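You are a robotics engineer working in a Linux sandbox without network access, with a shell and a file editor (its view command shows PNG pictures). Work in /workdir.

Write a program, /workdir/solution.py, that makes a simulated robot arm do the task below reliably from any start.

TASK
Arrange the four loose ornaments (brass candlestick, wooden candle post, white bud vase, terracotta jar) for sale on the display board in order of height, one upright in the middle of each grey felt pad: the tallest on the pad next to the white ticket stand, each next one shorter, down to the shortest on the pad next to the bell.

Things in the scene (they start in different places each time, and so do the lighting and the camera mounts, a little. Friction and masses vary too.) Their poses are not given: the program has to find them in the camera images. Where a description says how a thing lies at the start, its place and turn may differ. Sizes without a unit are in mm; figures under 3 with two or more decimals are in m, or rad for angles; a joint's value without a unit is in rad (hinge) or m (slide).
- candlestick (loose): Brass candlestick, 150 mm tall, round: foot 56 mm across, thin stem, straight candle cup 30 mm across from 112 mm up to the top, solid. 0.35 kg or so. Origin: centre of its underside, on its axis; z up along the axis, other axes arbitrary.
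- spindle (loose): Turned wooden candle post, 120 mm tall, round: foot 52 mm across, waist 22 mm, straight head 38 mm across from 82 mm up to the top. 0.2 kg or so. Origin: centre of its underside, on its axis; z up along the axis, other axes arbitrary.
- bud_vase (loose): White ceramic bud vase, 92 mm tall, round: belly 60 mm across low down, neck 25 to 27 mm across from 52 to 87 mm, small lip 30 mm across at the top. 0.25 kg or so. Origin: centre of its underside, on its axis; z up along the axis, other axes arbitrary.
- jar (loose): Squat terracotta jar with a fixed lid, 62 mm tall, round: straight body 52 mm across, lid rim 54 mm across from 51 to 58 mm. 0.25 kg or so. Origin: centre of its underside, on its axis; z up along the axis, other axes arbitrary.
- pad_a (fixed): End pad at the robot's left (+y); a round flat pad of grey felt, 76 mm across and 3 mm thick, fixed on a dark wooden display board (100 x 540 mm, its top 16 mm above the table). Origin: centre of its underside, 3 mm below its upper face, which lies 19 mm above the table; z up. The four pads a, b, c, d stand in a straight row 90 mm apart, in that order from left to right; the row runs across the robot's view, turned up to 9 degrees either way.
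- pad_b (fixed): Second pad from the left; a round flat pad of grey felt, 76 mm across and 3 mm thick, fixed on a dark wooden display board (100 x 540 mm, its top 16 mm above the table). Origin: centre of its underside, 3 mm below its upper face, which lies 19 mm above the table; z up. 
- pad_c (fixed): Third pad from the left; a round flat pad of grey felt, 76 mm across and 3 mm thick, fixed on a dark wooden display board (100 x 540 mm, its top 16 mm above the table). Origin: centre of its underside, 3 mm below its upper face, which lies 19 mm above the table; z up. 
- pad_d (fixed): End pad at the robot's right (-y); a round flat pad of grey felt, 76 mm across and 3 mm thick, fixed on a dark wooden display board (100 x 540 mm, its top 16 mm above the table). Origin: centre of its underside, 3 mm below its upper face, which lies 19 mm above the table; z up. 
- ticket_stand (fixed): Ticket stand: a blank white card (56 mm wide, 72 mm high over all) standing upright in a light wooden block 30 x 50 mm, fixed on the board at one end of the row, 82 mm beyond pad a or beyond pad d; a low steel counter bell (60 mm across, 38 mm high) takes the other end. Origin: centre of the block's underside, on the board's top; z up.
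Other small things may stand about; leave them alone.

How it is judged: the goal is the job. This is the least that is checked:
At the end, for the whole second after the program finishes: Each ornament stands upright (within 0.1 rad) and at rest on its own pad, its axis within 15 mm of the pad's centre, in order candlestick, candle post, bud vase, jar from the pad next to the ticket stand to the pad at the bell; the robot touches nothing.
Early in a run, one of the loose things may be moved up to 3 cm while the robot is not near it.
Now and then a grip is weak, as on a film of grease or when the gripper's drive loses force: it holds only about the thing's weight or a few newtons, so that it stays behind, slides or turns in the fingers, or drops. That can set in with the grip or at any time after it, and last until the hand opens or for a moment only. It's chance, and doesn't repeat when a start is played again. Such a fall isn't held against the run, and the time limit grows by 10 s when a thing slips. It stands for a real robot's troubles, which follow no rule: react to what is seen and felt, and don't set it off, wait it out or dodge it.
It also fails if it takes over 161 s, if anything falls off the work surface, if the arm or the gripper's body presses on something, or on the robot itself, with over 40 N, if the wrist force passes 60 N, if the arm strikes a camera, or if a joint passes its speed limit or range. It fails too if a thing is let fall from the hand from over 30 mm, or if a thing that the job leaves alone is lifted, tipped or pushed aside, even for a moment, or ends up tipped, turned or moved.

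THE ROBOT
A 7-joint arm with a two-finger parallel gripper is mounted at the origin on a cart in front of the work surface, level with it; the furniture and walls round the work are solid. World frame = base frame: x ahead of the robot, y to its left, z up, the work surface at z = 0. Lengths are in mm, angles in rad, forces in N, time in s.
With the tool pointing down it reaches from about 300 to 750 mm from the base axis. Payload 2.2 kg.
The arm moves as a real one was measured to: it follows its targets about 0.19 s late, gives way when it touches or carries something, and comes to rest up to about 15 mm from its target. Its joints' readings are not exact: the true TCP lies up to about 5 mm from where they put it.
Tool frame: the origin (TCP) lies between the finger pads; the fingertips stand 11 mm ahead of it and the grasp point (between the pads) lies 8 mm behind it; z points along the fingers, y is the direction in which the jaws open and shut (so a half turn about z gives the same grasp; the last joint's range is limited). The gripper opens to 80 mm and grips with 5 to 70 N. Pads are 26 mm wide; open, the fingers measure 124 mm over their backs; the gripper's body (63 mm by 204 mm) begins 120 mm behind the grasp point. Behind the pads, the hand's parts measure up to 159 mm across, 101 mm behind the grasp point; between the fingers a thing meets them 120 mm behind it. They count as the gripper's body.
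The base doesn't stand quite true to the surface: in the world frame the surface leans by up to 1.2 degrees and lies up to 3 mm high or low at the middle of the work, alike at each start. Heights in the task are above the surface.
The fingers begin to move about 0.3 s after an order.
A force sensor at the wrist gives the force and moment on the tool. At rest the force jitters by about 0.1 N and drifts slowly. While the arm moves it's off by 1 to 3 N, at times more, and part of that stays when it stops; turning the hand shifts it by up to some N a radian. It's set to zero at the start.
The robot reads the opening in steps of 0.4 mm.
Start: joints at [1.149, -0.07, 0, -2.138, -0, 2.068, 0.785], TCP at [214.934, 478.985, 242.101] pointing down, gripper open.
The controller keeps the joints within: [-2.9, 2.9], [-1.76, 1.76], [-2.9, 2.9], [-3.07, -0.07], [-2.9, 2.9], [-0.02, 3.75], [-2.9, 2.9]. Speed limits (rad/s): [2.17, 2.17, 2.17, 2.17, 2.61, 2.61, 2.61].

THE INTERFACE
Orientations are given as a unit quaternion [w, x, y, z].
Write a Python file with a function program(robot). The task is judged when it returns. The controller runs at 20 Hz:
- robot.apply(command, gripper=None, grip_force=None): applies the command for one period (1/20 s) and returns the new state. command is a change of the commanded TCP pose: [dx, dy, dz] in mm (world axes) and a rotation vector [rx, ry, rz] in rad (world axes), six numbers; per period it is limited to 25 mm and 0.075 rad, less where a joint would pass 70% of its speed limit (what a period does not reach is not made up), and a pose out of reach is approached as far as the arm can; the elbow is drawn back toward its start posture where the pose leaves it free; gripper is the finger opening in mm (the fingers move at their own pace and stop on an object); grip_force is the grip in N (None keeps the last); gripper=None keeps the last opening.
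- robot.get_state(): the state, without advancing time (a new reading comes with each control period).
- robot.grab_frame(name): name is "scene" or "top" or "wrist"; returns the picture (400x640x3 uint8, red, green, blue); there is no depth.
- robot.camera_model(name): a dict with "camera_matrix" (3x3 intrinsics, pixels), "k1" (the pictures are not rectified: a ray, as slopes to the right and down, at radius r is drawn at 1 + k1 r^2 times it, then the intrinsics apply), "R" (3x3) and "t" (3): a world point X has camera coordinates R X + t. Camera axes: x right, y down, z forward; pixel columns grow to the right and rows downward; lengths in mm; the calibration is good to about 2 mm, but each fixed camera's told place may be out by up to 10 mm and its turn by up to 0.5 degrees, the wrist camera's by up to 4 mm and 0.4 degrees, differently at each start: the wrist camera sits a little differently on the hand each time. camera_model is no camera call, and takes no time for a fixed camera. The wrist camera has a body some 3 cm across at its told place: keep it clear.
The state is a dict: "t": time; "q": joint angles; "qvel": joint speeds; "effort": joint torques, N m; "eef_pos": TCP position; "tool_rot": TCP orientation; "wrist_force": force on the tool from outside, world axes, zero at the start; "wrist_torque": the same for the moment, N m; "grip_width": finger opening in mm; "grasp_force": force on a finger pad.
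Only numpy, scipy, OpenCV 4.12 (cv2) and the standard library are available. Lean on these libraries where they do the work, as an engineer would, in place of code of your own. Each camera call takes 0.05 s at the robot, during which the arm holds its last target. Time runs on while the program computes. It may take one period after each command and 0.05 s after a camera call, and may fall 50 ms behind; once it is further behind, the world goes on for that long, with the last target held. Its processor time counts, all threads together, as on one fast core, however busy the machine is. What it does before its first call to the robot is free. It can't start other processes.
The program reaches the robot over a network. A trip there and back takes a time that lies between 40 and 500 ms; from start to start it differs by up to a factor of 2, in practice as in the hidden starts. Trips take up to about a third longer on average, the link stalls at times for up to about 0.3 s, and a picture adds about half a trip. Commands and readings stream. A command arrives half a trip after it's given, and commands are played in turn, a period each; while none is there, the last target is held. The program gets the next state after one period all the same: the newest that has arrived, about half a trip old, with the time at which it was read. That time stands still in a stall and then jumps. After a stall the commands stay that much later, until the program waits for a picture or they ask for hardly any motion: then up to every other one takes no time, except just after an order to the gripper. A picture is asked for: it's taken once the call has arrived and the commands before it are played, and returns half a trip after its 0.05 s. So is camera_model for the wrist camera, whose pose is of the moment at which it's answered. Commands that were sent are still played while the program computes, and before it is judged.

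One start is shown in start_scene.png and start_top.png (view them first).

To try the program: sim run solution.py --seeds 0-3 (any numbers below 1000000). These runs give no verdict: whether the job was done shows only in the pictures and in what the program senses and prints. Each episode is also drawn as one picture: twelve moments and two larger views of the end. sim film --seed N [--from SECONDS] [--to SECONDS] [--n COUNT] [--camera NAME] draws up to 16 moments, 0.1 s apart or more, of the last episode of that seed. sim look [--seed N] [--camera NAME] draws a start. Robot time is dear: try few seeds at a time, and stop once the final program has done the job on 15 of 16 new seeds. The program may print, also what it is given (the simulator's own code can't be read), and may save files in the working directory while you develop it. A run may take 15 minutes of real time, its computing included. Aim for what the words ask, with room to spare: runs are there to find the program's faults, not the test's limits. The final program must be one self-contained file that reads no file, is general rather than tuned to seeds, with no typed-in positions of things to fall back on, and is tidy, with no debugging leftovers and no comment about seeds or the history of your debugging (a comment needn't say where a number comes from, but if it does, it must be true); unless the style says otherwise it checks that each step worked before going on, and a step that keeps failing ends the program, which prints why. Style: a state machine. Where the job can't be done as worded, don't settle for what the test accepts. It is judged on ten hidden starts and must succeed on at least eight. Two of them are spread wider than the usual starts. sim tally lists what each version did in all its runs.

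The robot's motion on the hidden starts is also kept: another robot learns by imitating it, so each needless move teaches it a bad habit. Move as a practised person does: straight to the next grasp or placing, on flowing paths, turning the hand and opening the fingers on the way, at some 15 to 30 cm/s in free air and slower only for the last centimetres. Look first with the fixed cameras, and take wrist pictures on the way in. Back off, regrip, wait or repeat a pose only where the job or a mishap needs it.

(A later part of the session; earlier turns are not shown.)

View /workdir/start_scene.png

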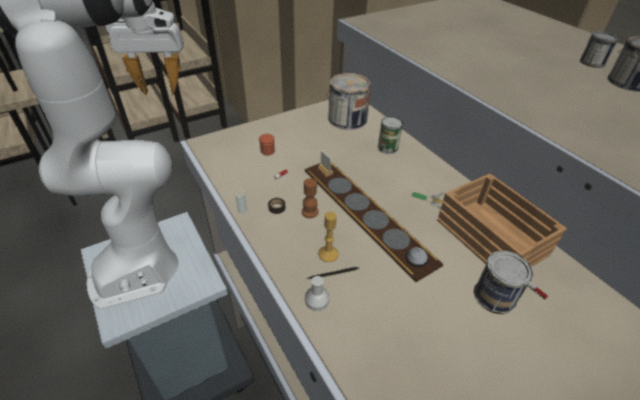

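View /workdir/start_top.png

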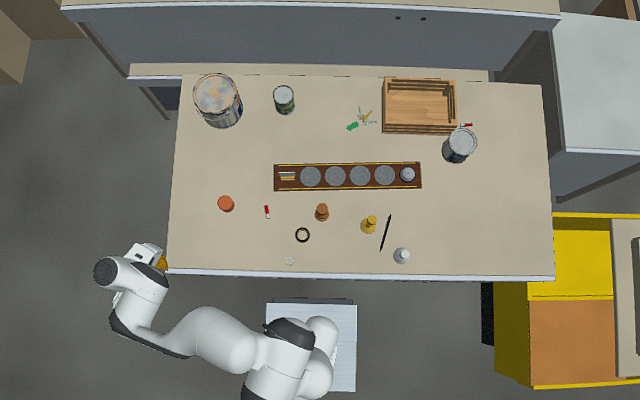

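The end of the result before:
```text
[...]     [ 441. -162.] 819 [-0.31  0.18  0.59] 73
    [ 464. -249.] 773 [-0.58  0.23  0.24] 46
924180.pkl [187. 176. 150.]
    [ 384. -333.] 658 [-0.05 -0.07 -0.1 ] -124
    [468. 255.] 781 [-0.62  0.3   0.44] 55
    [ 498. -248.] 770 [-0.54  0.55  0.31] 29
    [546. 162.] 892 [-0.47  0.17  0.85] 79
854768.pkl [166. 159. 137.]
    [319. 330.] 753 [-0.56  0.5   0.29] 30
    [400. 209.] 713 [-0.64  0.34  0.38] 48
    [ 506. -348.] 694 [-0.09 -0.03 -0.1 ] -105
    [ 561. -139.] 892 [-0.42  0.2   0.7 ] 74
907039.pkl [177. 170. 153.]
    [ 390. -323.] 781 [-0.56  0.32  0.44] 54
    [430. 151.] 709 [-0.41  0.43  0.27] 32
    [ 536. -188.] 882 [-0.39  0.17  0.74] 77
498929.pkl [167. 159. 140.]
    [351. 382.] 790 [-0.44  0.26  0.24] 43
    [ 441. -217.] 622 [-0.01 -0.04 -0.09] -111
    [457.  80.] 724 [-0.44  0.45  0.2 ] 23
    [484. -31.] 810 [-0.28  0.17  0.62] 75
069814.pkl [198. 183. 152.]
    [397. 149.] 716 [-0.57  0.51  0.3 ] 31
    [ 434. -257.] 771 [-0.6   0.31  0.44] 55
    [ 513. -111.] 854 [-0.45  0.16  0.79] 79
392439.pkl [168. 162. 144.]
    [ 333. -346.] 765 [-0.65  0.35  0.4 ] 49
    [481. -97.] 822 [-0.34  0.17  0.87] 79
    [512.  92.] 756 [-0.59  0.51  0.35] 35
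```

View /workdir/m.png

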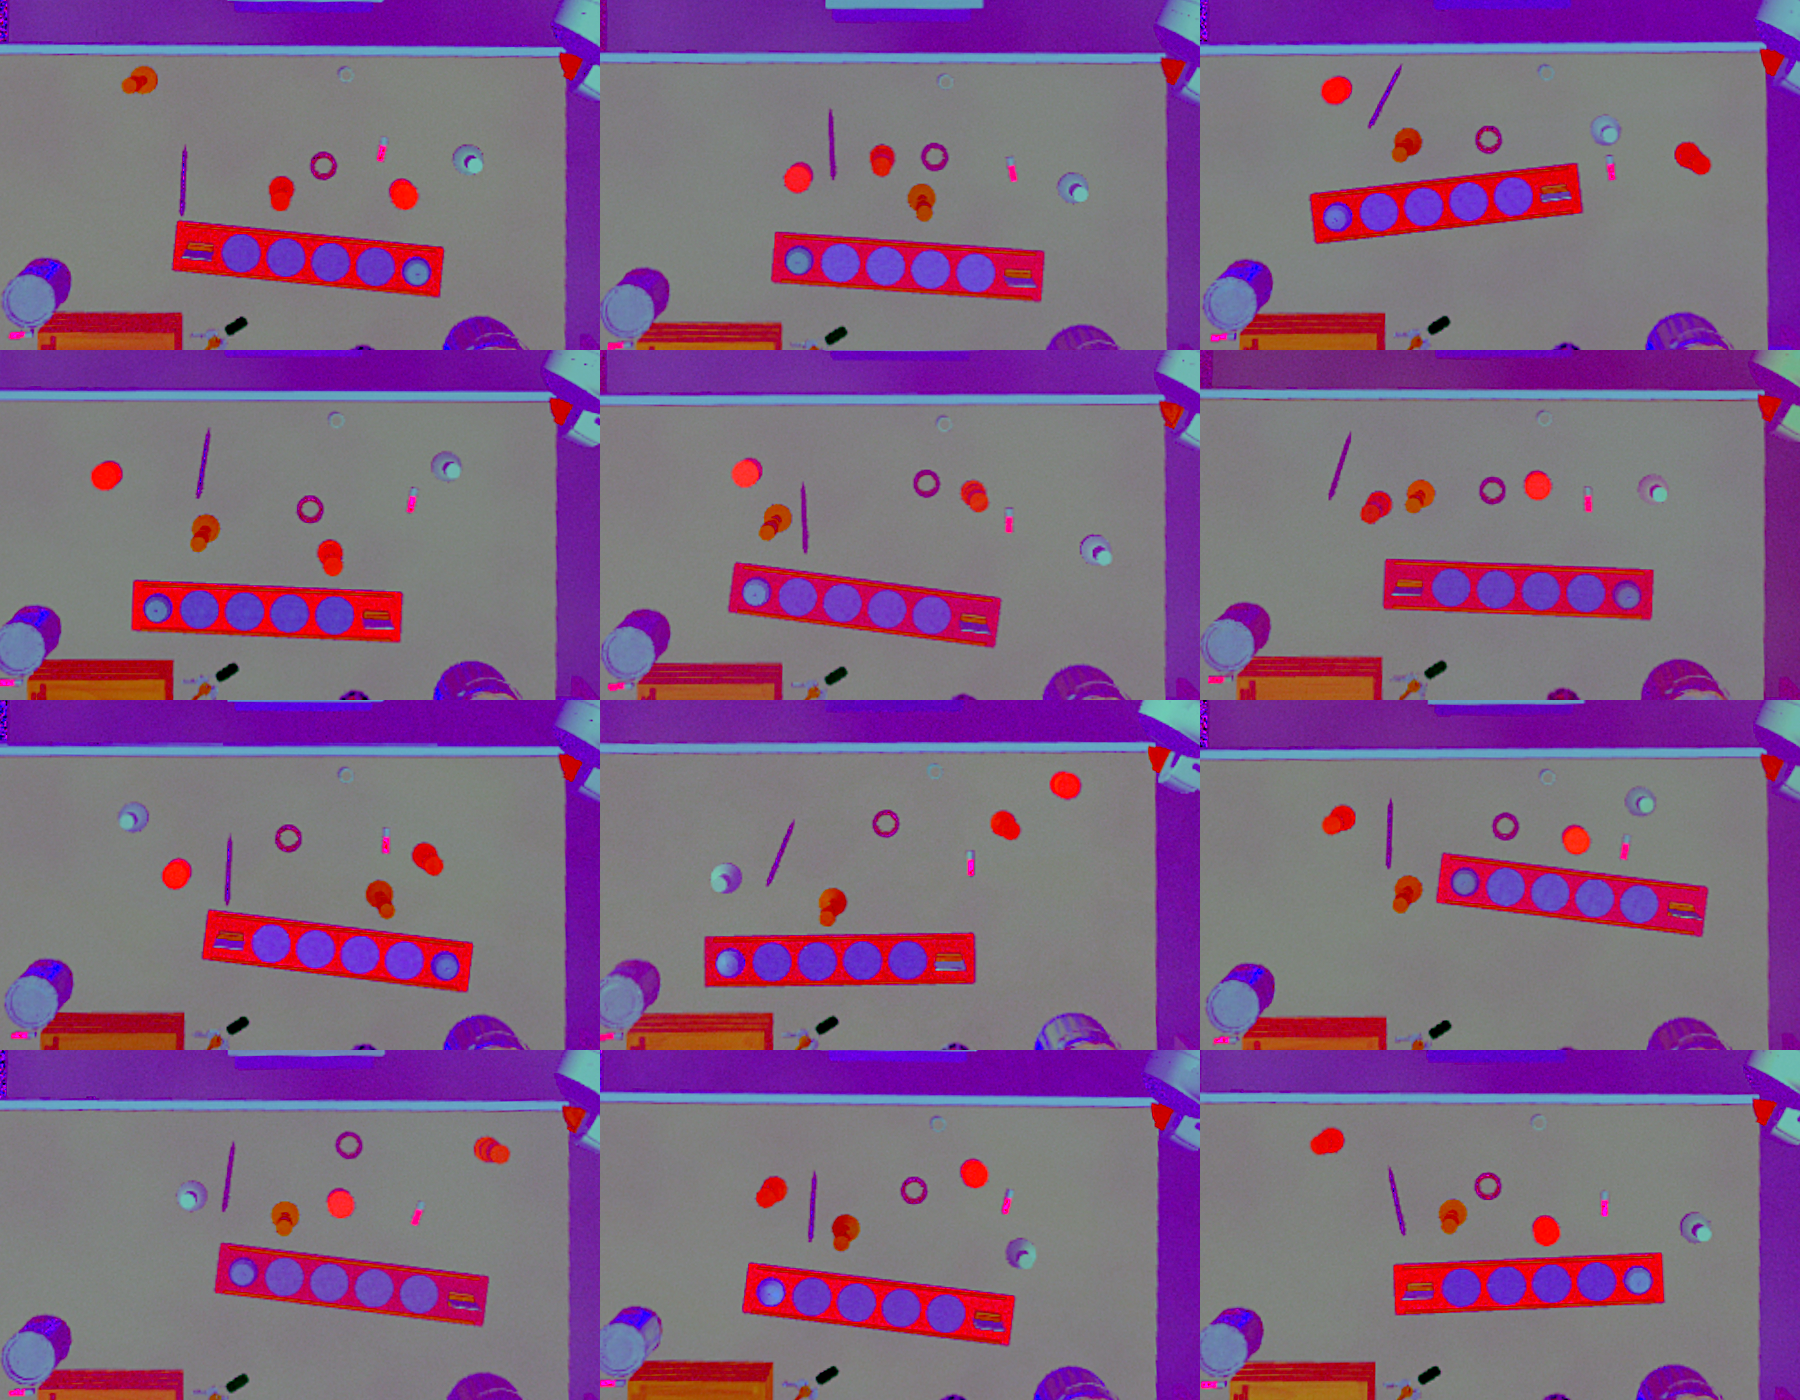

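```bash
cd /workdir; cat > probe1.py <<'E'
import pickle,numpy as np
from scipy.spatial.transform import Rotation as Ro
def rot(yaw,tilt=0): return Ro.from_euler('z',yaw)*Ro.from_euler('y',tilt)*Ro.from_euler('x',np.pi)
def program(robot):
    s=robot.get_state();P=[s['eef_pos'].copy(),Ro.from_quat(s['tool_rot'],scalar_first=True)]
    log=[];pics=[]
    def step(p,R,g=None,f=None):
        s=robot.apply(np.r_[p-P[0],(R*P[1].inv()).as_rotvec()],g,f);P[:]=p,R;log.append((p,R.as_quat(scalar_first=True),s,g))
    def pic():
        a=robot.get_state();im=robot.grab_frame('wrist');b=robot.get_state();pics.append((im,a,b,len(log)))
    def move(p,R,T,w=12,mid=None):
        p0,R0=P;p=np.array(p,float);v=(R*R0.inv()).as_rotvec();n=int(T*20)
        for i in range(1,n+1):
            u=i/n;u=u**3*(10-15*u+6*u*u);step(p0+u*(p-p0),Ro.from_rotvec(u*v)*R0)
            if mid and i==int(mid*n):pic()
        for i in range(w):step(*P)
    def grip(g,n=25):
        for i in range(n):step(*P,g,40)
    move([364,288,210],rot(.5),1.5);pic()
    move([492,204,230],rot(.3),1.2,mid=.7);pic()
    move([630,60,230],rot(0),1.5,mid=.6);pic()
    move([484,-115,200],rot(0),1.5,mid=.6);pic()
    move([451,-330,150],rot(-.4),1.5);pic()
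    move([451,-330,90],rot(-.4),1.);pic()
    move([451,-330,200],rot(-.4),1.,0)
    move([560,-115,200],rot(0,.75),2.);pic()
    move([560,204,220],rot(0,.75),2.);pic()
    move([400,350,190],rot(1.,.75),2.);pic()
    move([492,204,230],rot(.3),1.5)
    move([492,204,128],rot(.3),1.5,20);pic()
    grip(0);pic()
    move([492,204,180],rot(.3),1.,20);pic()
    for i in range(70):
        step(P[0]-[0,0,1],P[1])
        if log[-1][2]['wrist_force'][2]>6:break
    grip(0,10);grip(80);pic()
    move([492,204,230],rot(.3),1.);grip(0);pic()
    pickle.dump((log,pics,robot.camera_model('wrist'),robot.get_state()),open('data/p1.pkl','wb'))
E
sim run probe1.py --seeds 1; python3 -c "import matplotlib; print('mpl')"; cat > t2.py <<'E'
import pickle,numpy as np,cv2
from scipy.spatial.transform import Rotation as Ro
np.set_printoptions(suppress=True,precision=1,linewidth=200)
log,pics,m,s=pickle.load(open('data/p1.pkl','rb'))
R=Ro.from_quat(s['tool_rot'],scalar_first=True).as_matrix();print(R.T@(-m['R'].T@m['t']-s['eef_pos']))
for i,(p,q,s,g) in enumerate(log):
  if i%4==0:print(i,'%.2f'%s['t'],p,s['eef_pos']-p,1000*(Ro.from_quat(s['tool_rot'],scalar_first=True)*Ro.from_quat(q,scalar_first=True).inv()).as_rotvec(),s['wrist_force'],g,'%.1f %.1f'%(s['grip_width'],s['grasp_force']))
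for im,a,b,k in pics:print(k,a['t'],b['t'])
I=[p[0][...,::-1] for p in pics];I+=[I[0]*0]*(18-len(I))
cv2.imwrite('m.png',np.vstack([np.hstack(I[i:i+3]) for i in range(0,18,3)]))
E
python3 t2.py
```

View /workdir/m.png

```text
seed 1: ran (41.88 s)
  peaks (forces smoothed over 0.04 s; joint_speed as a share of its limit): {'wrist_N': 2.33, 'joint_speed': 0.61}
seed 1 drawn, picture: /workdir/pics/film_25_1.png
1 run
[  80.6   13.1 -173.9]
0 0.00 [214.7 478.2 240.5] [-0.1  0.1  0. ] [-0.   0.   0.2] [0. 0. 0.] None 80.6 0.0
4 0.20 [219.9 471.5 239.4] [-5.3  6.8  1.1] [-0.1  0.1 23. ] [-0.1 -0.1 -0.1] None 80.6 0.0
8 0.40 [239.  447.2 235.5] [-23.6  30.1   4.4] [ -1.5   1.1 103.1] [-0.3  0.4  0.6] None 80.6 0.0
12 0.59 [270.8 406.6 229. ] [-44.8  59.8   6. ] [-10.8   8.3 197.6] [-0.7  1.4  0. ] None 80.6 0.0
16 0.80 [307.8 359.6 221.5] [-53.3  73.8   6.7] [-19.1  21.5 243.2] [-0.8  0.1  0.2] None 80.6 0.0
20 0.99 [339.6 319.  215. ] [-49.   70.2   7.4] [-16.5  26.  236.4] [ 0.2 -0.2  0.3] None 80.6 0.0
24 1.19 [358.7 294.8 211.1] [-32.4  46.4   4.8] [-13.1  26.4 166.5] [-0.3 -0.5 -0.8] None 80.6 0.0
28 1.40 [363.9 288.1 210. ] [-12.4  16.7   0.3] [-9.7 26.5 70.8] [ 1.  -0.5 -0.4] None 80.6 0.0
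32 1.60 [364. 288. 210.] [-2.5  2.3 -2.3] [-8.3 26.7 17.6] [-0.2  0.2 -0.8] None 80.6 0.0
36 1.79 [364. 288. 210.] [-1.3  0.8 -2.7] [-8.1 26.5  6.7] [-0.5  0.2  0.1] None 80.6 0.0
40 2.00 [364. 288. 210.] [-1.3  0.9 -2.7] [-8.7 25.6  5.8] [-0.3 -0.   0. ] None 80.6 0.0
44 2.42 [366.1 286.7 210.3] [-2.9  1.6 -2.8] [-11.2  23.1   8.2] [-0.1  0.  -0.3] None 80.6 0.0
48 2.63 [383.5 275.2 213. ] [-20.   12.6  -5.5] [-11.2  22.7  34.5] [-0.5  0.4  0. ] None 80.6 0.0
52 2.83 [418.  252.5 218.4] [-48.9  29.3 -10.6] [-9.2 21.1 70.9] [-0.6  0.6 -0.1] None 80.6 0.0
56 3.03 [456.8 227.1 224.5] [-66.7  37.9 -10.9] [-0.5 11.  79.7] [-0.6  0.2 -0.3] None 80.6 0.0
60 3.46 [483.7 209.4 228.7] [-20.7   9.   -4.8] [  4.5 -15.9  18. ] [ 0.7 -1.2  0.5] None 80.6 0.0
64 3.67 [491.9 204.1 230. ] [-21.3  12.7  -6.3] [ -0.7 -15.2  22.4] [-1.3  0.9 -0.8] None 80.6 0.0
68 3.87 [492. 204. 230.] [-6.3  1.8 -2.7] [ -4.9 -18.6  -2.9] [-0.2 -0.2 -0.4] None 80.6 0.0
72 4.06 [492. 204. 230.] [-0.4 -3.2 -2.7] [ -7.9 -18.3 -11. ] [ 0.   0.2 -0.1] None 80.6 0.0
76 4.27 [492. 204. 230.] [-0.4 -2.7 -3.2] [ -9.  -17.6 -10.1] [-0.4  0.1 -0.1] None 80.6 0.0
80 4.68 [493.2 202.8 230. ] [-1.5 -1.5 -3.1] [-10.  -18.   -7.5] [-0.4  0.3 -0.2] None 80.6 0.0
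84 4.89 [504.  191.5 230. ] [-12.2   9.5  -3. ] [-10.3 -18.1  15.5] [-0.6  0.4 -0.1] None 80.6 0.0
88 5.08 [528.1 166.3 230. ] [-32.5  30.   -2.5] [-11.4 -18.9  57.4] [-1.3  1.1 -0. ] None 80.6 0.0
92 5.28 [561. 132. 230.] [-50.5  47.4  -1.6] [-12.9 -20.4  93.3] [-1.4  0.  -0.7] None 80.6 0.0
96 5.71 [593.9  97.7 230. ] [-20.6  11.5  -0.9] [-12.9 -19.7  25.8] [ 0.1 -1.7 -1.3] None 80.6 0.0
100 5.91 [618.   72.5 230. ] [-32.2  26.2  -3.9] [-15.7 -14.9  58.9] [-1.3  1.1 -0.7] None 80.6 0.0
104 6.11 [628.8  61.2 230. ] [-28.2  24.9  -1.7] [-14.6 -15.5  50.4] [-0.8  1.6  0.1] None 80.6 0.0
108 6.32 [630.  60. 230.] [-10.5   2.6  -1.5] [-16.2 -15.6   5.4] [-0.4 -0.6 -0.6] None 80.6 0.0
112 6.52 [630.  60. 230.] [-2.6 -5.2 -3.4] [-19.6 -13.4  -8.8] [-0.1 -0.6 -0.1] None 80.6 0.0
116 6.71 [630.  60. 230.] [-1.6 -2.9 -3.5] [-18.1 -12.5  -5.5] [-1.  -0.2  0.6] None 80.6 0.0
120 7.14 [629.9  59.9 230. ] [-1.3 -1.2 -3.4] [-11.1 -11.8  -4.2] [-0.3  0.1  0. ] None 80.6 0.0
124 7.33 [624.8  53.8 228.9] [ 3.9  4.9 -2.4] [-10.2 -11.8  -4.4] [-0.5  0.   0. ] None 80.6 0.0
128 7.53 [606.2  31.5 225.1] [22.5 26.7  1.3] [ -8.6 -11.3  -5.5] [-0.7  0.3 -0.2] None 80.6 0.0
132 7.74 [575.   -5.9 218.7] [48.8 52.1  3.8] [ -7.8  -0.6 -14.3] [0.  0.1 1.6] None 80.6 0.0
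136 7.94 [539.  -49.1 211.3] [61.9 65.9  4.5] [ -1.6  21.4 -18.5] [0.8 0.3 1.4] None 80.6 0.0
140 8.38 [507.8 -86.5 204.9] [25.9 24.9  2.3] [  9.2  25.1 -25.5] [-1.7 -1.6  0.8] None 80.6 0.0
144 8.57 [ 489.2 -108.8  201.1] [34.6 42.6  4.4] [  7.7  22.5 -18.1] [ 0.1  1.7 -0.1] None 80.6 0.0
148 8.77 [ 484.1 -114.9  200. ] [18.4 20.7 -1.5] [  6.8  26.5 -18.7] [-0.1 -0.6 -0.3] None 80.6 0.0
152 8.97 [ 484. -115.  200.] [ 3.1  3.1 -3.1] [ 11.6  24.4 -22.1] [-1.1 -1.  -0.3] None 80.6 0.0
156 9.18 [ 484. -115.  200.] [ 0.   2.7 -2.4] [ 13.5  21.3 -20.3] [-0.2 -0.1  0.1] None 80.6 0.0
160 9.38 [ 484. -115.  200.] [ 0.3  4.1 -2.6] [ 12.4  21.  -17.2] [-0.6 -0.2  0.1] None 80.6 0.0
164 9.80 [ 483.7 -116.8  199.6] [ 0.4  5.2 -2.1] [ 10.5  21.2 -14.7] [-0.6  0.1  0.3] None 80.6 0.0
168 10.00 [ 481.1 -133.6  195.7] [ 2.9 21.8  1.8] [10.5 20.9 16.2] [-0.3  0.5  0. ] None 80.6 0.0
172 10.19 [ 475.4 -171.2  186.9] [ 7.3 52.9  9.8] [10.6 18.7 72.9] [-0.   1.5  0.8] None 80.6 0.0
176 10.41 [ 467.5 -222.5  175. ] [ 9.1 77.6 18.4] [  9.8  12.7 117.1] [-0.2  0.6  0. ] None 80.6 0.0
180 10.61 [ 459.6 -273.8  163.1] [ 7.1 84.7 20.5] [  6.4   8.5 133.2] [ 0.7  0.3 -0.4] None 80.6 0.0
184 10.81 [ 453.9 -311.4  154.3] [-0.3 68.3 15.9] [ -1.4  12.5 110.6] [-1.9  0.9 -0.6] None 80.6 0.0
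188 11.00 [ 451.3 -328.2  150.4] [-5.9 40.8  9.5] [-3.7 15.6 62.1] [-0.8 -1.6  0.3] None 80.6 0.0
192 11.20 [ 451. -330.  150.] [-9.1 14.2  2.3] [-3.4 18.9 12.5] [-1.  -0.3  0.3] None 80.6 0.0
196 11.41 [ 451. -330.  150.] [-9.4  3.8 -0.9] [-4.7 21.7 -5.1] [-0.3 -0.2 -0.6] None 80.6 0.0
200 11.61 [ 451. -330.  150.] [-7.9  4.1 -0.7] [-4.3 20.3 -3.3] [-0.8  0.2 -0.1] None 80.6 0.0
204 12.03 [ 451.  -330.   149.9] [-7.1  4.8 -0.9] [-1.  18.  -2.8] [-0.3 -0.1  0. ] None 80.6 0.0
208 12.23 [ 451.  -330.   143.8] [-7.1  4.7  5.3] [-0.6 17.7 -3. ] [-0.8  0.1 -0. ] None 80.6 0.0
212 12.43 [ 451.  -330.   125.6] [-6.7  5.1 22.9] [ 0.4 17.4 -2.4] [-0.7 -0.2  0.5] None 80.6 0.0
216 12.63 [ 451.  -330.   104.1] [-5.   3.4 36.4] [-2.4 16.4 -2.3] [-0.6  0.2  1.4] None 80.6 0.0
220 12.84 [ 451.  -330.    91.6] [-4.7  2.1 26.8] [-5.6 19.8 -2.2] [-0.2  0.5  0.4] None 80.6 0.0
224 13.03 [ 451. -330.   90.] [-5.1  2.3  8.2] [-5.  24.2 -3. ] [-0.9  0.3  0.2] None 80.6 0.0
228 13.24 [ 451. -330.   90.] [-5.   2.1 -0.4] [-3.7 26.1 -3. ] [-0.4  0.2 -0.2] None 80.6 0.0
232 13.43 [ 451. -330.   90.] [-4.6  2.1 -0.6] [-2.6 24.1 -3.5] [-0.6  0.4  0.3] None 80.6 0.0
236 13.86 [ 451.  -330.    90.1] [-4.1  2.6 -1. ] [ 0.7 21.6 -3.9] [-0.4  0.5 -0.2] None 80.6 0.0
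240 14.06 [ 451.  -330.   101.4] [ -4.1   2.6 -12.3] [ 1.1 21.3 -4.1] [-0.4  0.4 -0.2] None 80.6 0.0
244 14.27 [ 451.  -330.   134.8] [ -3.5   2.7 -45. ] [ 1.4 19.4 -3.9] [-0.7  0.1 -0.4] None 80.6 0.0
248 14.46 [ 451.  -330.   174.1] [  1.1   0.4 -70.3] [-4.2  5.4 -4.2] [-0.9  1.4 -1.7] None 80.6 0.0
252 14.66 [ 451.  -330.   197.1] [  4.2   0.5 -54.9] [ 0.6 -2.8 -4.3] [ 0.3 -0.1  0.1] None 80.6 0.0
256 14.85 [ 451. -330.  200.] [  5.1   1.5 -19.3] [  3.  -13.2  -4.1] [-0.6  0.3  2.1] None 80.6 0.0
260 15.07 [ 452.7 -326.5  200. ] [ 2.6 -0.8 -2.5] [  0.9 -30.7  -9.9] [-0.8  0.3  0.8] None 80.6 0.0
264 15.25 [ 459.6 -313.   200. ] [ -5.1 -12.8  -3. ] [ -6.4 -71.9 -30.8] [-0.7 -0.  -0.3] None 80.6 0.0
268 15.47 [ 472.5 -287.5  200. ] [-18.7 -28.1  -2.7] [ -14.9 -130.8  -55.9] [-1.4 -0.6 -0.2] None 80.6 0.0
272 15.67 [ 490.4 -252.3  200. ] [-30.8 -43.3  -0.4] [ -22.6 -187.1  -85.1] [-1.9 -0.1 -0.6] None 80.6 0.0
276 15.86 [ 510.6 -212.4  200. ] [-38.  -55.7   0.4] [ -31.4 -240.2 -111.7] [-1.5 -0.6  0.1] None 80.6 0.0
280 16.07 [ 530.  -174.2  200. ] [-41.9 -56.4   1.9] [ -29.7 -245.5 -116.2] [-1.5 -1.1 -1.3] None 80.6 0.0
284 16.26 [ 545.7 -143.3  200. ] [-38.9 -48.3   3.1] [ -25.1 -222.4 -103.3] [0.2 0.8 0.3] None 80.6 0.0
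288 16.47 [ 555.6 -123.7  200. ] [-29.5 -30.6   2.8] [ -15.  -156.9  -69.8] [-0.2  0.5 -1.3] None 80.6 0.0
292 16.67 [ 559.6 -115.8  200. ] [-20.9 -11.1   0.6] [ -8.6 -74.1 -42.1] [ 0.4 -0.3  1. ] None 80.6 0.0
296 16.87 [ 560. -115.  200.] [-20.    4.3  -9.7] [  0.9  22.5 -20.9] [-0.1  0.9 -1. ] None 80.6 0.0
300 17.06 [ 560. -115.  200.] [ -7.9   2.2 -13. ] [ -4.1  14.  -18.8] [ 0.1  0.1 -0.7] None 80.6 0.0
304 17.27 [ 560. -115.  200.] [-2.  -3.9 -2.2] [-12.2 -13.8 -18.3] [-0.2 -0.7  0.2] None 80.6 0.0
308 17.73 [ 560. -115.  200.] [-0.5 -2.5 -2.3] [-16.5 -16.7 -14. ] [-0.1  0.6 -0.1] None 80.6 0.0
312 17.93 [ 560.  -109.9  200.3] [-0.5 -7.9 -2.6] [-16.5 -16.9 -14.3] [-0.2  0.2  0.2] None 80.6 0.0
316 18.12 [560.  -89.8 201.6] [ -0.3 -26.6  -4. ] [-14.6 -17.1 -13.2] [-0.  -0.4  0.5] None 80.6 0.0
320 18.32 [560.  -51.9 204. ] [ -0.4 -55.3  -7.9] [ -7.2 -11.2  -2.6] [ 0.3 -0.3 -0.3] None 80.6 0.0
324 18.52 [560.    0.3 207.2] [  1.2 -80.  -10.9] [ -7.7 -10.2   3.4] [-0.7 -0.6  0.9] None 80.6 0.0
328 18.72 [560.   59.4 210.9] [  1.5 -94.6 -10.2] [-8.9 -9.7  6. ] [-0.2 -1.8  0.3] None 80.6 0.0
332 18.92 [560.  116.2 214.5] [  0.8 -92.8  -9.4] [-10.  -12.5   8.8] [-0.  -0.4  0.4] None 80.6 0.0
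336 19.12 [560.  162.  217.4] [ -3.1 -78.2  -6. ] [-13.4 -13.6  11.3] [-0.8 -0.6 -0.4] None 80.6 0.0
340 19.32 [560.  191.1 219.2] [ -6.8 -55.8  -5.7] [-17.4 -24.1  14.2] [ 0.5 -0.2  0.2] None 80.6 0.0
344 19.52 [560.  202.8 219.9] [-13.4 -30.6  -7.1] [-18.2 -25.   13.6] [-0.3  0.1 -0.2] None 80.6 0.0
348 19.73 [560. 204. 220.] [-17.7 -14.1  -5.7] [-16.6 -24.1  11. ] [-0.5  0.6 -0. ] None 80.6 0.0
352 19.93 [560. 204. 220.] [-19.1  -8.   -4.6] [-10.4 -22.3   6.8] [-0.2  0.  -0.4] None 80.6 0.0
356 20.12 [560. 204. 220.] [-19.9  -5.3  -4.3] [ -4.9 -19.6   3.5] [-0.4  0.3 -0. ] None 80.6 0.0
360 20.54 [560. 204. 220.] [-19.8  -5.8  -3.9] [ -2.2 -18.6   1.3] [-0.1  0.1  0. ] None 80.6 0.0
364 20.73 [557.4 206.3 219.5] [-17.3  -7.9  -3.4] [ -1.9 -18.6 -14.4] [-0.1 -0.2  0.1] None 80.6 0.0
368 20.95 [547.4 215.5 217.6] [ -7.  -16.6  -2.6] [ -1.1 -18.8 -77.3] [-0.2 -0.7  0.2] None 80.6 0.0
372 21.13 [528.4 232.9 214.1] [ 10.4 -28.4  -4.6] [   4.8  -17.2 -184.4] [ 0.1 -0.2 -0.4] None 80.6 0.0
376 21.34 [502.2 256.8 209.2] [ 24.9 -36.4  -3.3] [  14.8  -13.9 -268.9] [ 0.7 -0.7 -0.1] None 80.6 0.0
380 21.54 [472.5 283.8 203.6] [ 32.6 -38.8  -0.6] [  15.8  -14.1 -316.7] [-0.2  0.  -0.1] None 80.6 0.0
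384 21.75 [444.  309.8 198.3] [ 30.8 -35.   -0.2] [  15.9  -12.2 -314.2] [ 0.4 -1.1  0.3] None 80.6 0.0
388 21.93 [421.1 330.8 193.9] [ 24.2 -29.8  -1. ] [  14.9   -9.8 -288.6] [ 1.   0.9 -0.5] None 80.6 0.0
392 22.15 [406.5 344.1 191.2] [  6.8 -17.1  -3.2] [  12.8   -8.3 -199.9] [ 0.3  1.1 -0.7] None 80.6 0.0
396 22.34 [400.6 349.5 190.1] [-8.  -7.1 -5.1] [  12.1   -6.5 -119.8] [-0.8  0.5  0.7] None 80.6 0.0
400 22.54 [400. 350. 190.] [-19.9   0.9  -6.4] [ 14.   -2.8 -55.7] [-0.3  0.9  0.1] None 80.6 0.0
404 22.74 [400. 350. 190.] [-21.4   0.6  -6.8] [ 13.1  -3.  -33.3] [ 0.1  0.  -0. ] None 80.6 0.0
408 22.94 [400. 350. 190.] [-17.9  -2.9  -6.9] [  9.1  -7.4 -26.8] [0.4 0.7 0.5] None 80.6 0.0
412 23.38 [400.  349.9 190. ] [-15.   -5.   -6.7] [  0.1 -16.4 -15.8] [0.1 0.2 0.3] None 80.6 0.0
416 23.57 [403.3 344.8 191.4] [-18.2   0.1  -8. ] [-16.6   4.3   8.1] [0.3 0.5 0.3] None 80.6 0.0
420 23.77 [415.  326.2 196.5] [-27.7  18.  -14.1] [-68.1  73.9  84.8] [-0.1  0.6  0.2] None 80.6 0.0
424 23.98 [434.6 295.  205.1] [-35.8  42.2 -22.7] [-131.6  158.5  194. ] [0.7 2.2 0. ] None 80.6 0.0
428 24.17 [457.4 259.  214.9] [-37.   59.3 -26.4] [-176.6  209.8  262.3] [-0.4  1.7  0.2] None 80.6 0.0
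432 24.38 [477.  227.8 223.5] [-27.   51.4 -20.4] [-165.9  194.6  243.2] [ 0.9 -0.3  0.2] None 80.6 0.0
436 24.57 [488.7 209.2 228.6] [-19.   29.3 -12.6] [-124.1  138.4  176. ] [-0.7 -1.2  0.2] None 80.6 0.0
440 24.77 [492.  204.1 230. ] [-14.6   3.8  -7. ] [-62.1  56.2  81.6] [ 1.2 -1.3 -0.6] None 80.6 0.0
444 24.98 [492. 204. 230.] [-15.9  -8.9  -5.5] [-23.6   7.1  24.3] [-0.2 -1.1 -0.6] None 80.6 0.0
448 25.17 [492. 204. 230.] [-18.   -9.8  -6.2] [-16.   -1.4  12.5] [-0.3  0.1  0.3] None 80.6 0.0
452 25.38 [492. 204. 230.] [-18.1  -9.5  -6.7] [-14.6  -1.9  10.3] [-0.4  0.2 -0. ] None 80.6 0.0
456 25.57 [492.  204.  229.1] [-18.   -9.6  -5.9] [-14.   -1.9   9.5] [-0.3  0.2  0.2] None 80.6 0.0
460 25.77 [492.  204.  221.2] [-17.8  -9.8   2.1] [-13.6  -2.    8.4] [-0.1  0.3  0.3] None 80.6 0.0
464 25.98 [492.  204.  203.3] [-18.1  -9.8  17.4] [-12.2  -4.2   7.9] [-0.   0.3  0.1] None 80.6 0.0
468 26.17 [492. 204. 179.] [-19.7 -10.1  32.4] [-9.6 -8.1  7.6] [-0.2  0.3  0.3] None 80.6 0.0
472 26.38 [492.  204.  154.7] [-20.8 -10.4  35.6] [ -8.4 -10.3   6.8] [-0.6  0.1 -0.4] None 80.6 0.0
476 26.57 [492.  204.  136.8] [-21.2 -10.4  27.3] [-9.2 -9.2  5.7] [-0.6  0.  -0.8] None 80.6 0.0
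480 26.77 [492.  204.  128.9] [-21.4 -10.5  12.4] [-10.4  -7.3   4.6] [-0.5 -0.2  0.3] None 80.6 0.0
484 26.97 [492. 204. 128.] [-21.4 -10.6   0. ] [-11.4  -5.7   3.9] [-0.5  0.1 -0.2] None 80.6 0.0
488 27.17 [492. 204. 128.] [-21.1 -10.5  -4. ] [-11.7  -5.3   3.6] [-0.1 -0.1  0. ] None 80.6 0.0
492 27.37 [492. 204. 128.] [-20.9 -10.4  -4. ] [-11.3  -5.9   3.5] [-0.3 -0.1  0. ] None 80.6 0.0
496 27.57 [492. 204. 128.] [-20.9 -10.4  -4. ] [-11.1  -5.9   3.5] [-0.4 -0.2 -0.1] None 80.6 0.0
500 27.77 [492. 204. 128.] [-20.9 -10.4  -4. ] [-11.   -5.8   3.5] [-0.4 -0.   0.1] None 80.6 0.0
504 28.20 [492. 204. 128.] [-20.9 -10.3  -4. ] [-10.8  -5.7   3.5] [-0.2  0.   0.1] 0 80.6 0.0
508 28.35 [492. 204. 128.] [-20.9 -10.4  -4. ] [-10.8  -5.7   3.4] [-0.2 -0.   0. ] 0 80.6 0.0
512 28.59 [492. 204. 128.] [-20.9 -10.3  -4. ] [-10.7  -5.7   3.5] [-0.2 -0.1  0.1] 0 79.4 0.0
516 28.79 [492. 204. 128.] [-20.8 -10.5  -4. ] [-10.7  -5.7   3. ] [-0.4 -1.   1.1] 0 61.5 0.5
520 28.99 [492. 204. 128.] [-20.4 -11.6  -4. ] [-10.6  -5.6   0.8] [-0.8 -0.8  0.6] 0 41.7 0.5
524 29.19 [492. 204. 128.] [-20.7 -11.2  -4.1] [-10.7  -5.3   1.7] [-0.9 -0.3 -0.1] 0 21.4 0.4
528 29.40 [492. 204. 128.] [-21.4 -10.7  -4.5] [-10.9  -4.4   3. ] [-1.  -0.  -0.3] 0 2.0 0.3
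532 29.81 [492. 204. 131.] [-21.5 -10.7  -7.5] [-10.9  -4.3   3.2] [-1.  -0.3  0.1] None 0.4 0.4
536 30.02 [492.  204.  144.5] [-21.5 -10.6 -21. ] [-10.8  -4.3   3.2] [-1.  -0.5  0.2] None 0.4 0.4
540 30.22 [492.  204.  163.5] [-20.9 -10.3 -38.6] [-9.6 -7.   3.2] [-1.   0.1 -1. ] None 0.4 0.4
544 30.42 [492. 204. 177.] [-17.8  -8.6 -39.4] [ -4.4 -17.8   3.5] [-0.2  0.1 -1.2] None 0.4 0.3
548 30.62 [492. 204. 180.] [-16.7  -7.9 -21.9] [ -1.6 -22.5   3.3] [-0.5 -0.5  0.7] None 0.4 0.3
552 30.82 [492. 204. 180.] [-15.6  -7.5 -10.5] [  1.6 -29.    2.9] [-0.2 -0.2  0.4] None 0.4 0.0
556 31.02 [492. 204. 180.] [-15.6  -7.6  -9.6] [  1.7 -29.4   2.7] [-0.4 -0.2 -0.4] None 0.4 0.0
560 31.23 [492. 204. 180.] [-15.7  -7.7  -9.6] [  1.6 -29.2   2.7] [-0.1 -0.2  0.1] None 0.4 0.0
564 31.43 [492. 204. 180.] [-15.7  -7.7  -9.6] [  1.6 -29.2   2.8] [-0.2 -0.1  0.1] None 0.4 0.0
568 31.61 [492. 204. 180.] [-15.7  -7.7  -9.6] [  1.6 -29.2   2.7] [-0.3 -0.3  0.2] None 0.4 0.0
572 32.04 [492. 204. 176.] [-15.7  -7.7  -5.6] [  1.5 -29.2   2.7] [-0.2 -0.2  0.2] None 0.4 0.0
576 32.26 [492. 204. 172.] [-15.7  -7.7  -1.6] [  1.5 -29.2   2.7] [-0.3 -0.1 -0.1] None 0.4 0.0
580 32.46 [492. 204. 168.] [-16.1  -7.8   1.8] [  1.  -28.1   2.8] [-0.5  0.2  0.3] None 0.4 0.0
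584 32.65 [492. 204. 164.] [-17.6  -8.5   2.8] [ -1.5 -22.4   2.8] [-0.2 -0.3 -0.1] None 0.4 0.0
588 32.86 [492. 204. 160.] [-19.4  -9.3   2.7] [ -4.8 -15.    2.8] [-0.4 -0.1  0.6] None 0.4 0.0
592 33.06 [492. 204. 156.] [-20.8  -9.7   3.7] [-7.3 -9.3  3.2] [-1.1 -0.2  0.8] None 0.4 0.3
596 33.25 [492. 204. 152.] [-21.8 -10.    3.9] [-8.7 -6.3  3.4] [-0.4 -0.3  0.9] None 0.4 0.1
600 33.44 [492. 204. 148.] [-22.  -10.3   3.7] [-9.3 -5.   3.1] [-0.6  0.1  0.2] None 0.4 0.2
604 33.65 [492. 204. 144.] [-22.  -10.4   3.5] [-9.5 -4.7  3.2] [-0.7  0.1  0.5] None 0.4 0.2
608 33.85 [492. 204. 140.] [-22.1 -10.4   3.6] [-9.6 -4.7  3.3] [-0.3 -0.1  0.4] None 0.4 0.2
612 34.05 [492. 204. 136.] [-22.1 -10.4   3.6] [-9.7 -4.7  3.4] [-0.8 -0.4  0.4] None 0.4 0.2
616 34.25 [492. 204. 132.] [-22.1 -10.4   3.6] [-9.8 -4.6  3.4] [-0.9 -0.3  0.7] None 0.4 0.2
620 34.45 [492. 204. 128.] [-22.2 -10.5   3.7] [-9.9 -4.5  3.5] [-0.7 -0.1  0.5] None 0.4 0.3
624 34.65 [492. 204. 124.] [-22.2 -10.5   3.7] [-10.   -4.5   3.6] [-0.8 -0.3  0.9] None 0.4 0.3
628 34.85 [492. 204. 120.] [-22.2 -10.5   3.7] [-10.   -4.5   3.7] [-0.9 -0.4  0.3] None 0.4 0.3
632 35.06 [492. 204. 116.] [-22.3 -10.5   3.6] [-10.1  -4.4   3.8] [-0.6 -0.2  0.2] None 0.4 0.3
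636 35.26 [492. 204. 112.] [-22.3 -10.5   3.6] [-10.2  -4.4   3.9] [-0.9 -0.4  0.3] None 0.4 0.3
640 35.46 [492. 204. 110.] [-22.3 -10.5   1.6] [-10.2  -4.4   4. ] [-0.8 -0.   0.8] 0 0.4 0.3
644 35.66 [492. 204. 110.] [-22.4 -10.6  -2.1] [-10.5  -4.    4.1] [-1.  -0.2  0.3] 0 0.4 0.3
648 35.86 [492. 204. 110.] [-22.4 -10.6  -3.1] [-10.7  -3.5   4.1] [-1.2 -0.2  0.7] 0 0.4 0.3
652 36.06 [492. 204. 110.] [-22.4 -10.6  -3.1] [-10.6  -3.6   4.1] [-1.  -0.   0.6] 80 0.4 0.3
656 36.25 [492. 204. 110.] [-22.4 -10.6  -3.1] [-10.6  -3.5   4.1] [-1.1 -0.2  0.5] 80 0.4 0.3
660 36.46 [492. 204. 110.] [-22.  -10.2  -2.9] [-10.   -5.    4.4] [-0.4 -0.2  0.6] 80 14.7 0.0
664 36.66 [492. 204. 110.] [-21.5 -10.3  -2.8] [-9.4 -6.3  3.8] [-0.4 -0.3  0.2] 80 34.5 0.0
668 36.86 [492. 204. 110.] [-21.5 -10.4  -2.8] [-9.4 -6.4  3.7] [-0.2 -0.2 -0. ] 80 54.4 0.0
672 37.05 [492. 204. 110.] [-21.5 -10.4  -2.8] [-9.4 -6.4  3.7] [-0.3 -0.2  0.2] 80 73.4 0.0
676 37.48 [492.  204.  113.2] [-21.5 -10.3  -6. ] [-9.4 -6.4  3.7] [-0.3 -0.2  0.2] None 80.2 0.0
680 37.68 [492.  204.  138.2] [-21.5 -10.3 -31. ] [-9.4 -6.4  3.7] [-0.2 -0.2  0. ] None 80.2 0.0
684 37.88 [492.  204.  181.2] [-19.   -9.3 -70.2] [ -6.4 -13.3   3.7] [-0.2 -0.5 -0.6] None 80.2 0.0
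688 38.08 [492.  204.  217.6] [-14.9  -7.7 -76.3] [ -4.1 -18.2   2.9] [-1.6  0.2 -2.2] None 80.2 0.0
692 38.27 [492.  204.  229.9] [-13.5  -7.1 -43. ] [ -1.2 -24.    2. ] [ 1.4 -0.3  0.5] None 80.2 0.0
696 38.48 [492. 204. 230.] [-14.5  -7.4 -10.7] [  2.6 -32.1   1.6] [-0.   0.2  1.6] None 80.2 0.0
700 38.67 [492. 204. 230.] [-15.5  -7.7  -6.8] [  2.7 -32.    1.8] [-0.3  0.1  0.1] None 80.2 0.0
704 38.88 [492. 204. 230.] [-15.8  -7.8  -6.9] [  2.3 -31.1   1.8] [-0.1 -0.2  0.4] None 80.2 0.0
708 39.08 [492. 204. 230.] [-15.8  -7.8  -6.9] [  2.2 -31.1   1.8] [-0.4  0.1 -0. ] 0 80.2 0.0
712 39.28 [492. 204. 230.] [-15.8  -7.9  -6.9] [  2.2 -31.1   1.8] [-0.4  0.2  0.2] 0 80.2 0.0
716 39.48 [492. 204. 230.] [-15.8  -7.9  -6.9] [  2.2 -31.1   1.8] [-0.1  0.   0.1] 0 71.5 0.0
720 39.67 [492. 204. 230.] [-15.8  -7.9  -6.9] [  2.2 -31.1   1.8] [-0.3  0.1  0.4] 0 52.0 0.0
724 39.85 [492. 204. 230.] [-15.8  -7.8  -6.9] [  2.2 -31.    1.8] [-0.1  0.2  0.1] 0 34.5 0.0
728 40.08 [492. 204. 230.] [-15.8  -7.8  -6.9] [  2.2 -31.1   1.8] [-0.3  0.2  0.2] 0 11.9 0.0
42 2.05 2.275
58 3.075 3.3083
78 4.3167 4.5417
96 5.4333 5.6667
120 6.8583 7.0917
138 7.9917 8.225
162 9.425 9.6583
204 11.7583 11.9917
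236 13.5917 13.8083
308 17.4083 17.675
360 20.275 20.5
412 23.1 23.3083
504 27.9167 28.15
529 29.4 29.6167
569 31.6083 31.85
674 37.1083 37.3333
731 40.1833 40.4167
Traceback (most recent call last):
  File "<string>", line 1, in <module>
    import matplotlib; print('mpl')
    ^^^^^^^^^^^^^^^^^
ModuleNotFoundError: No module named 'matplotlib'
```

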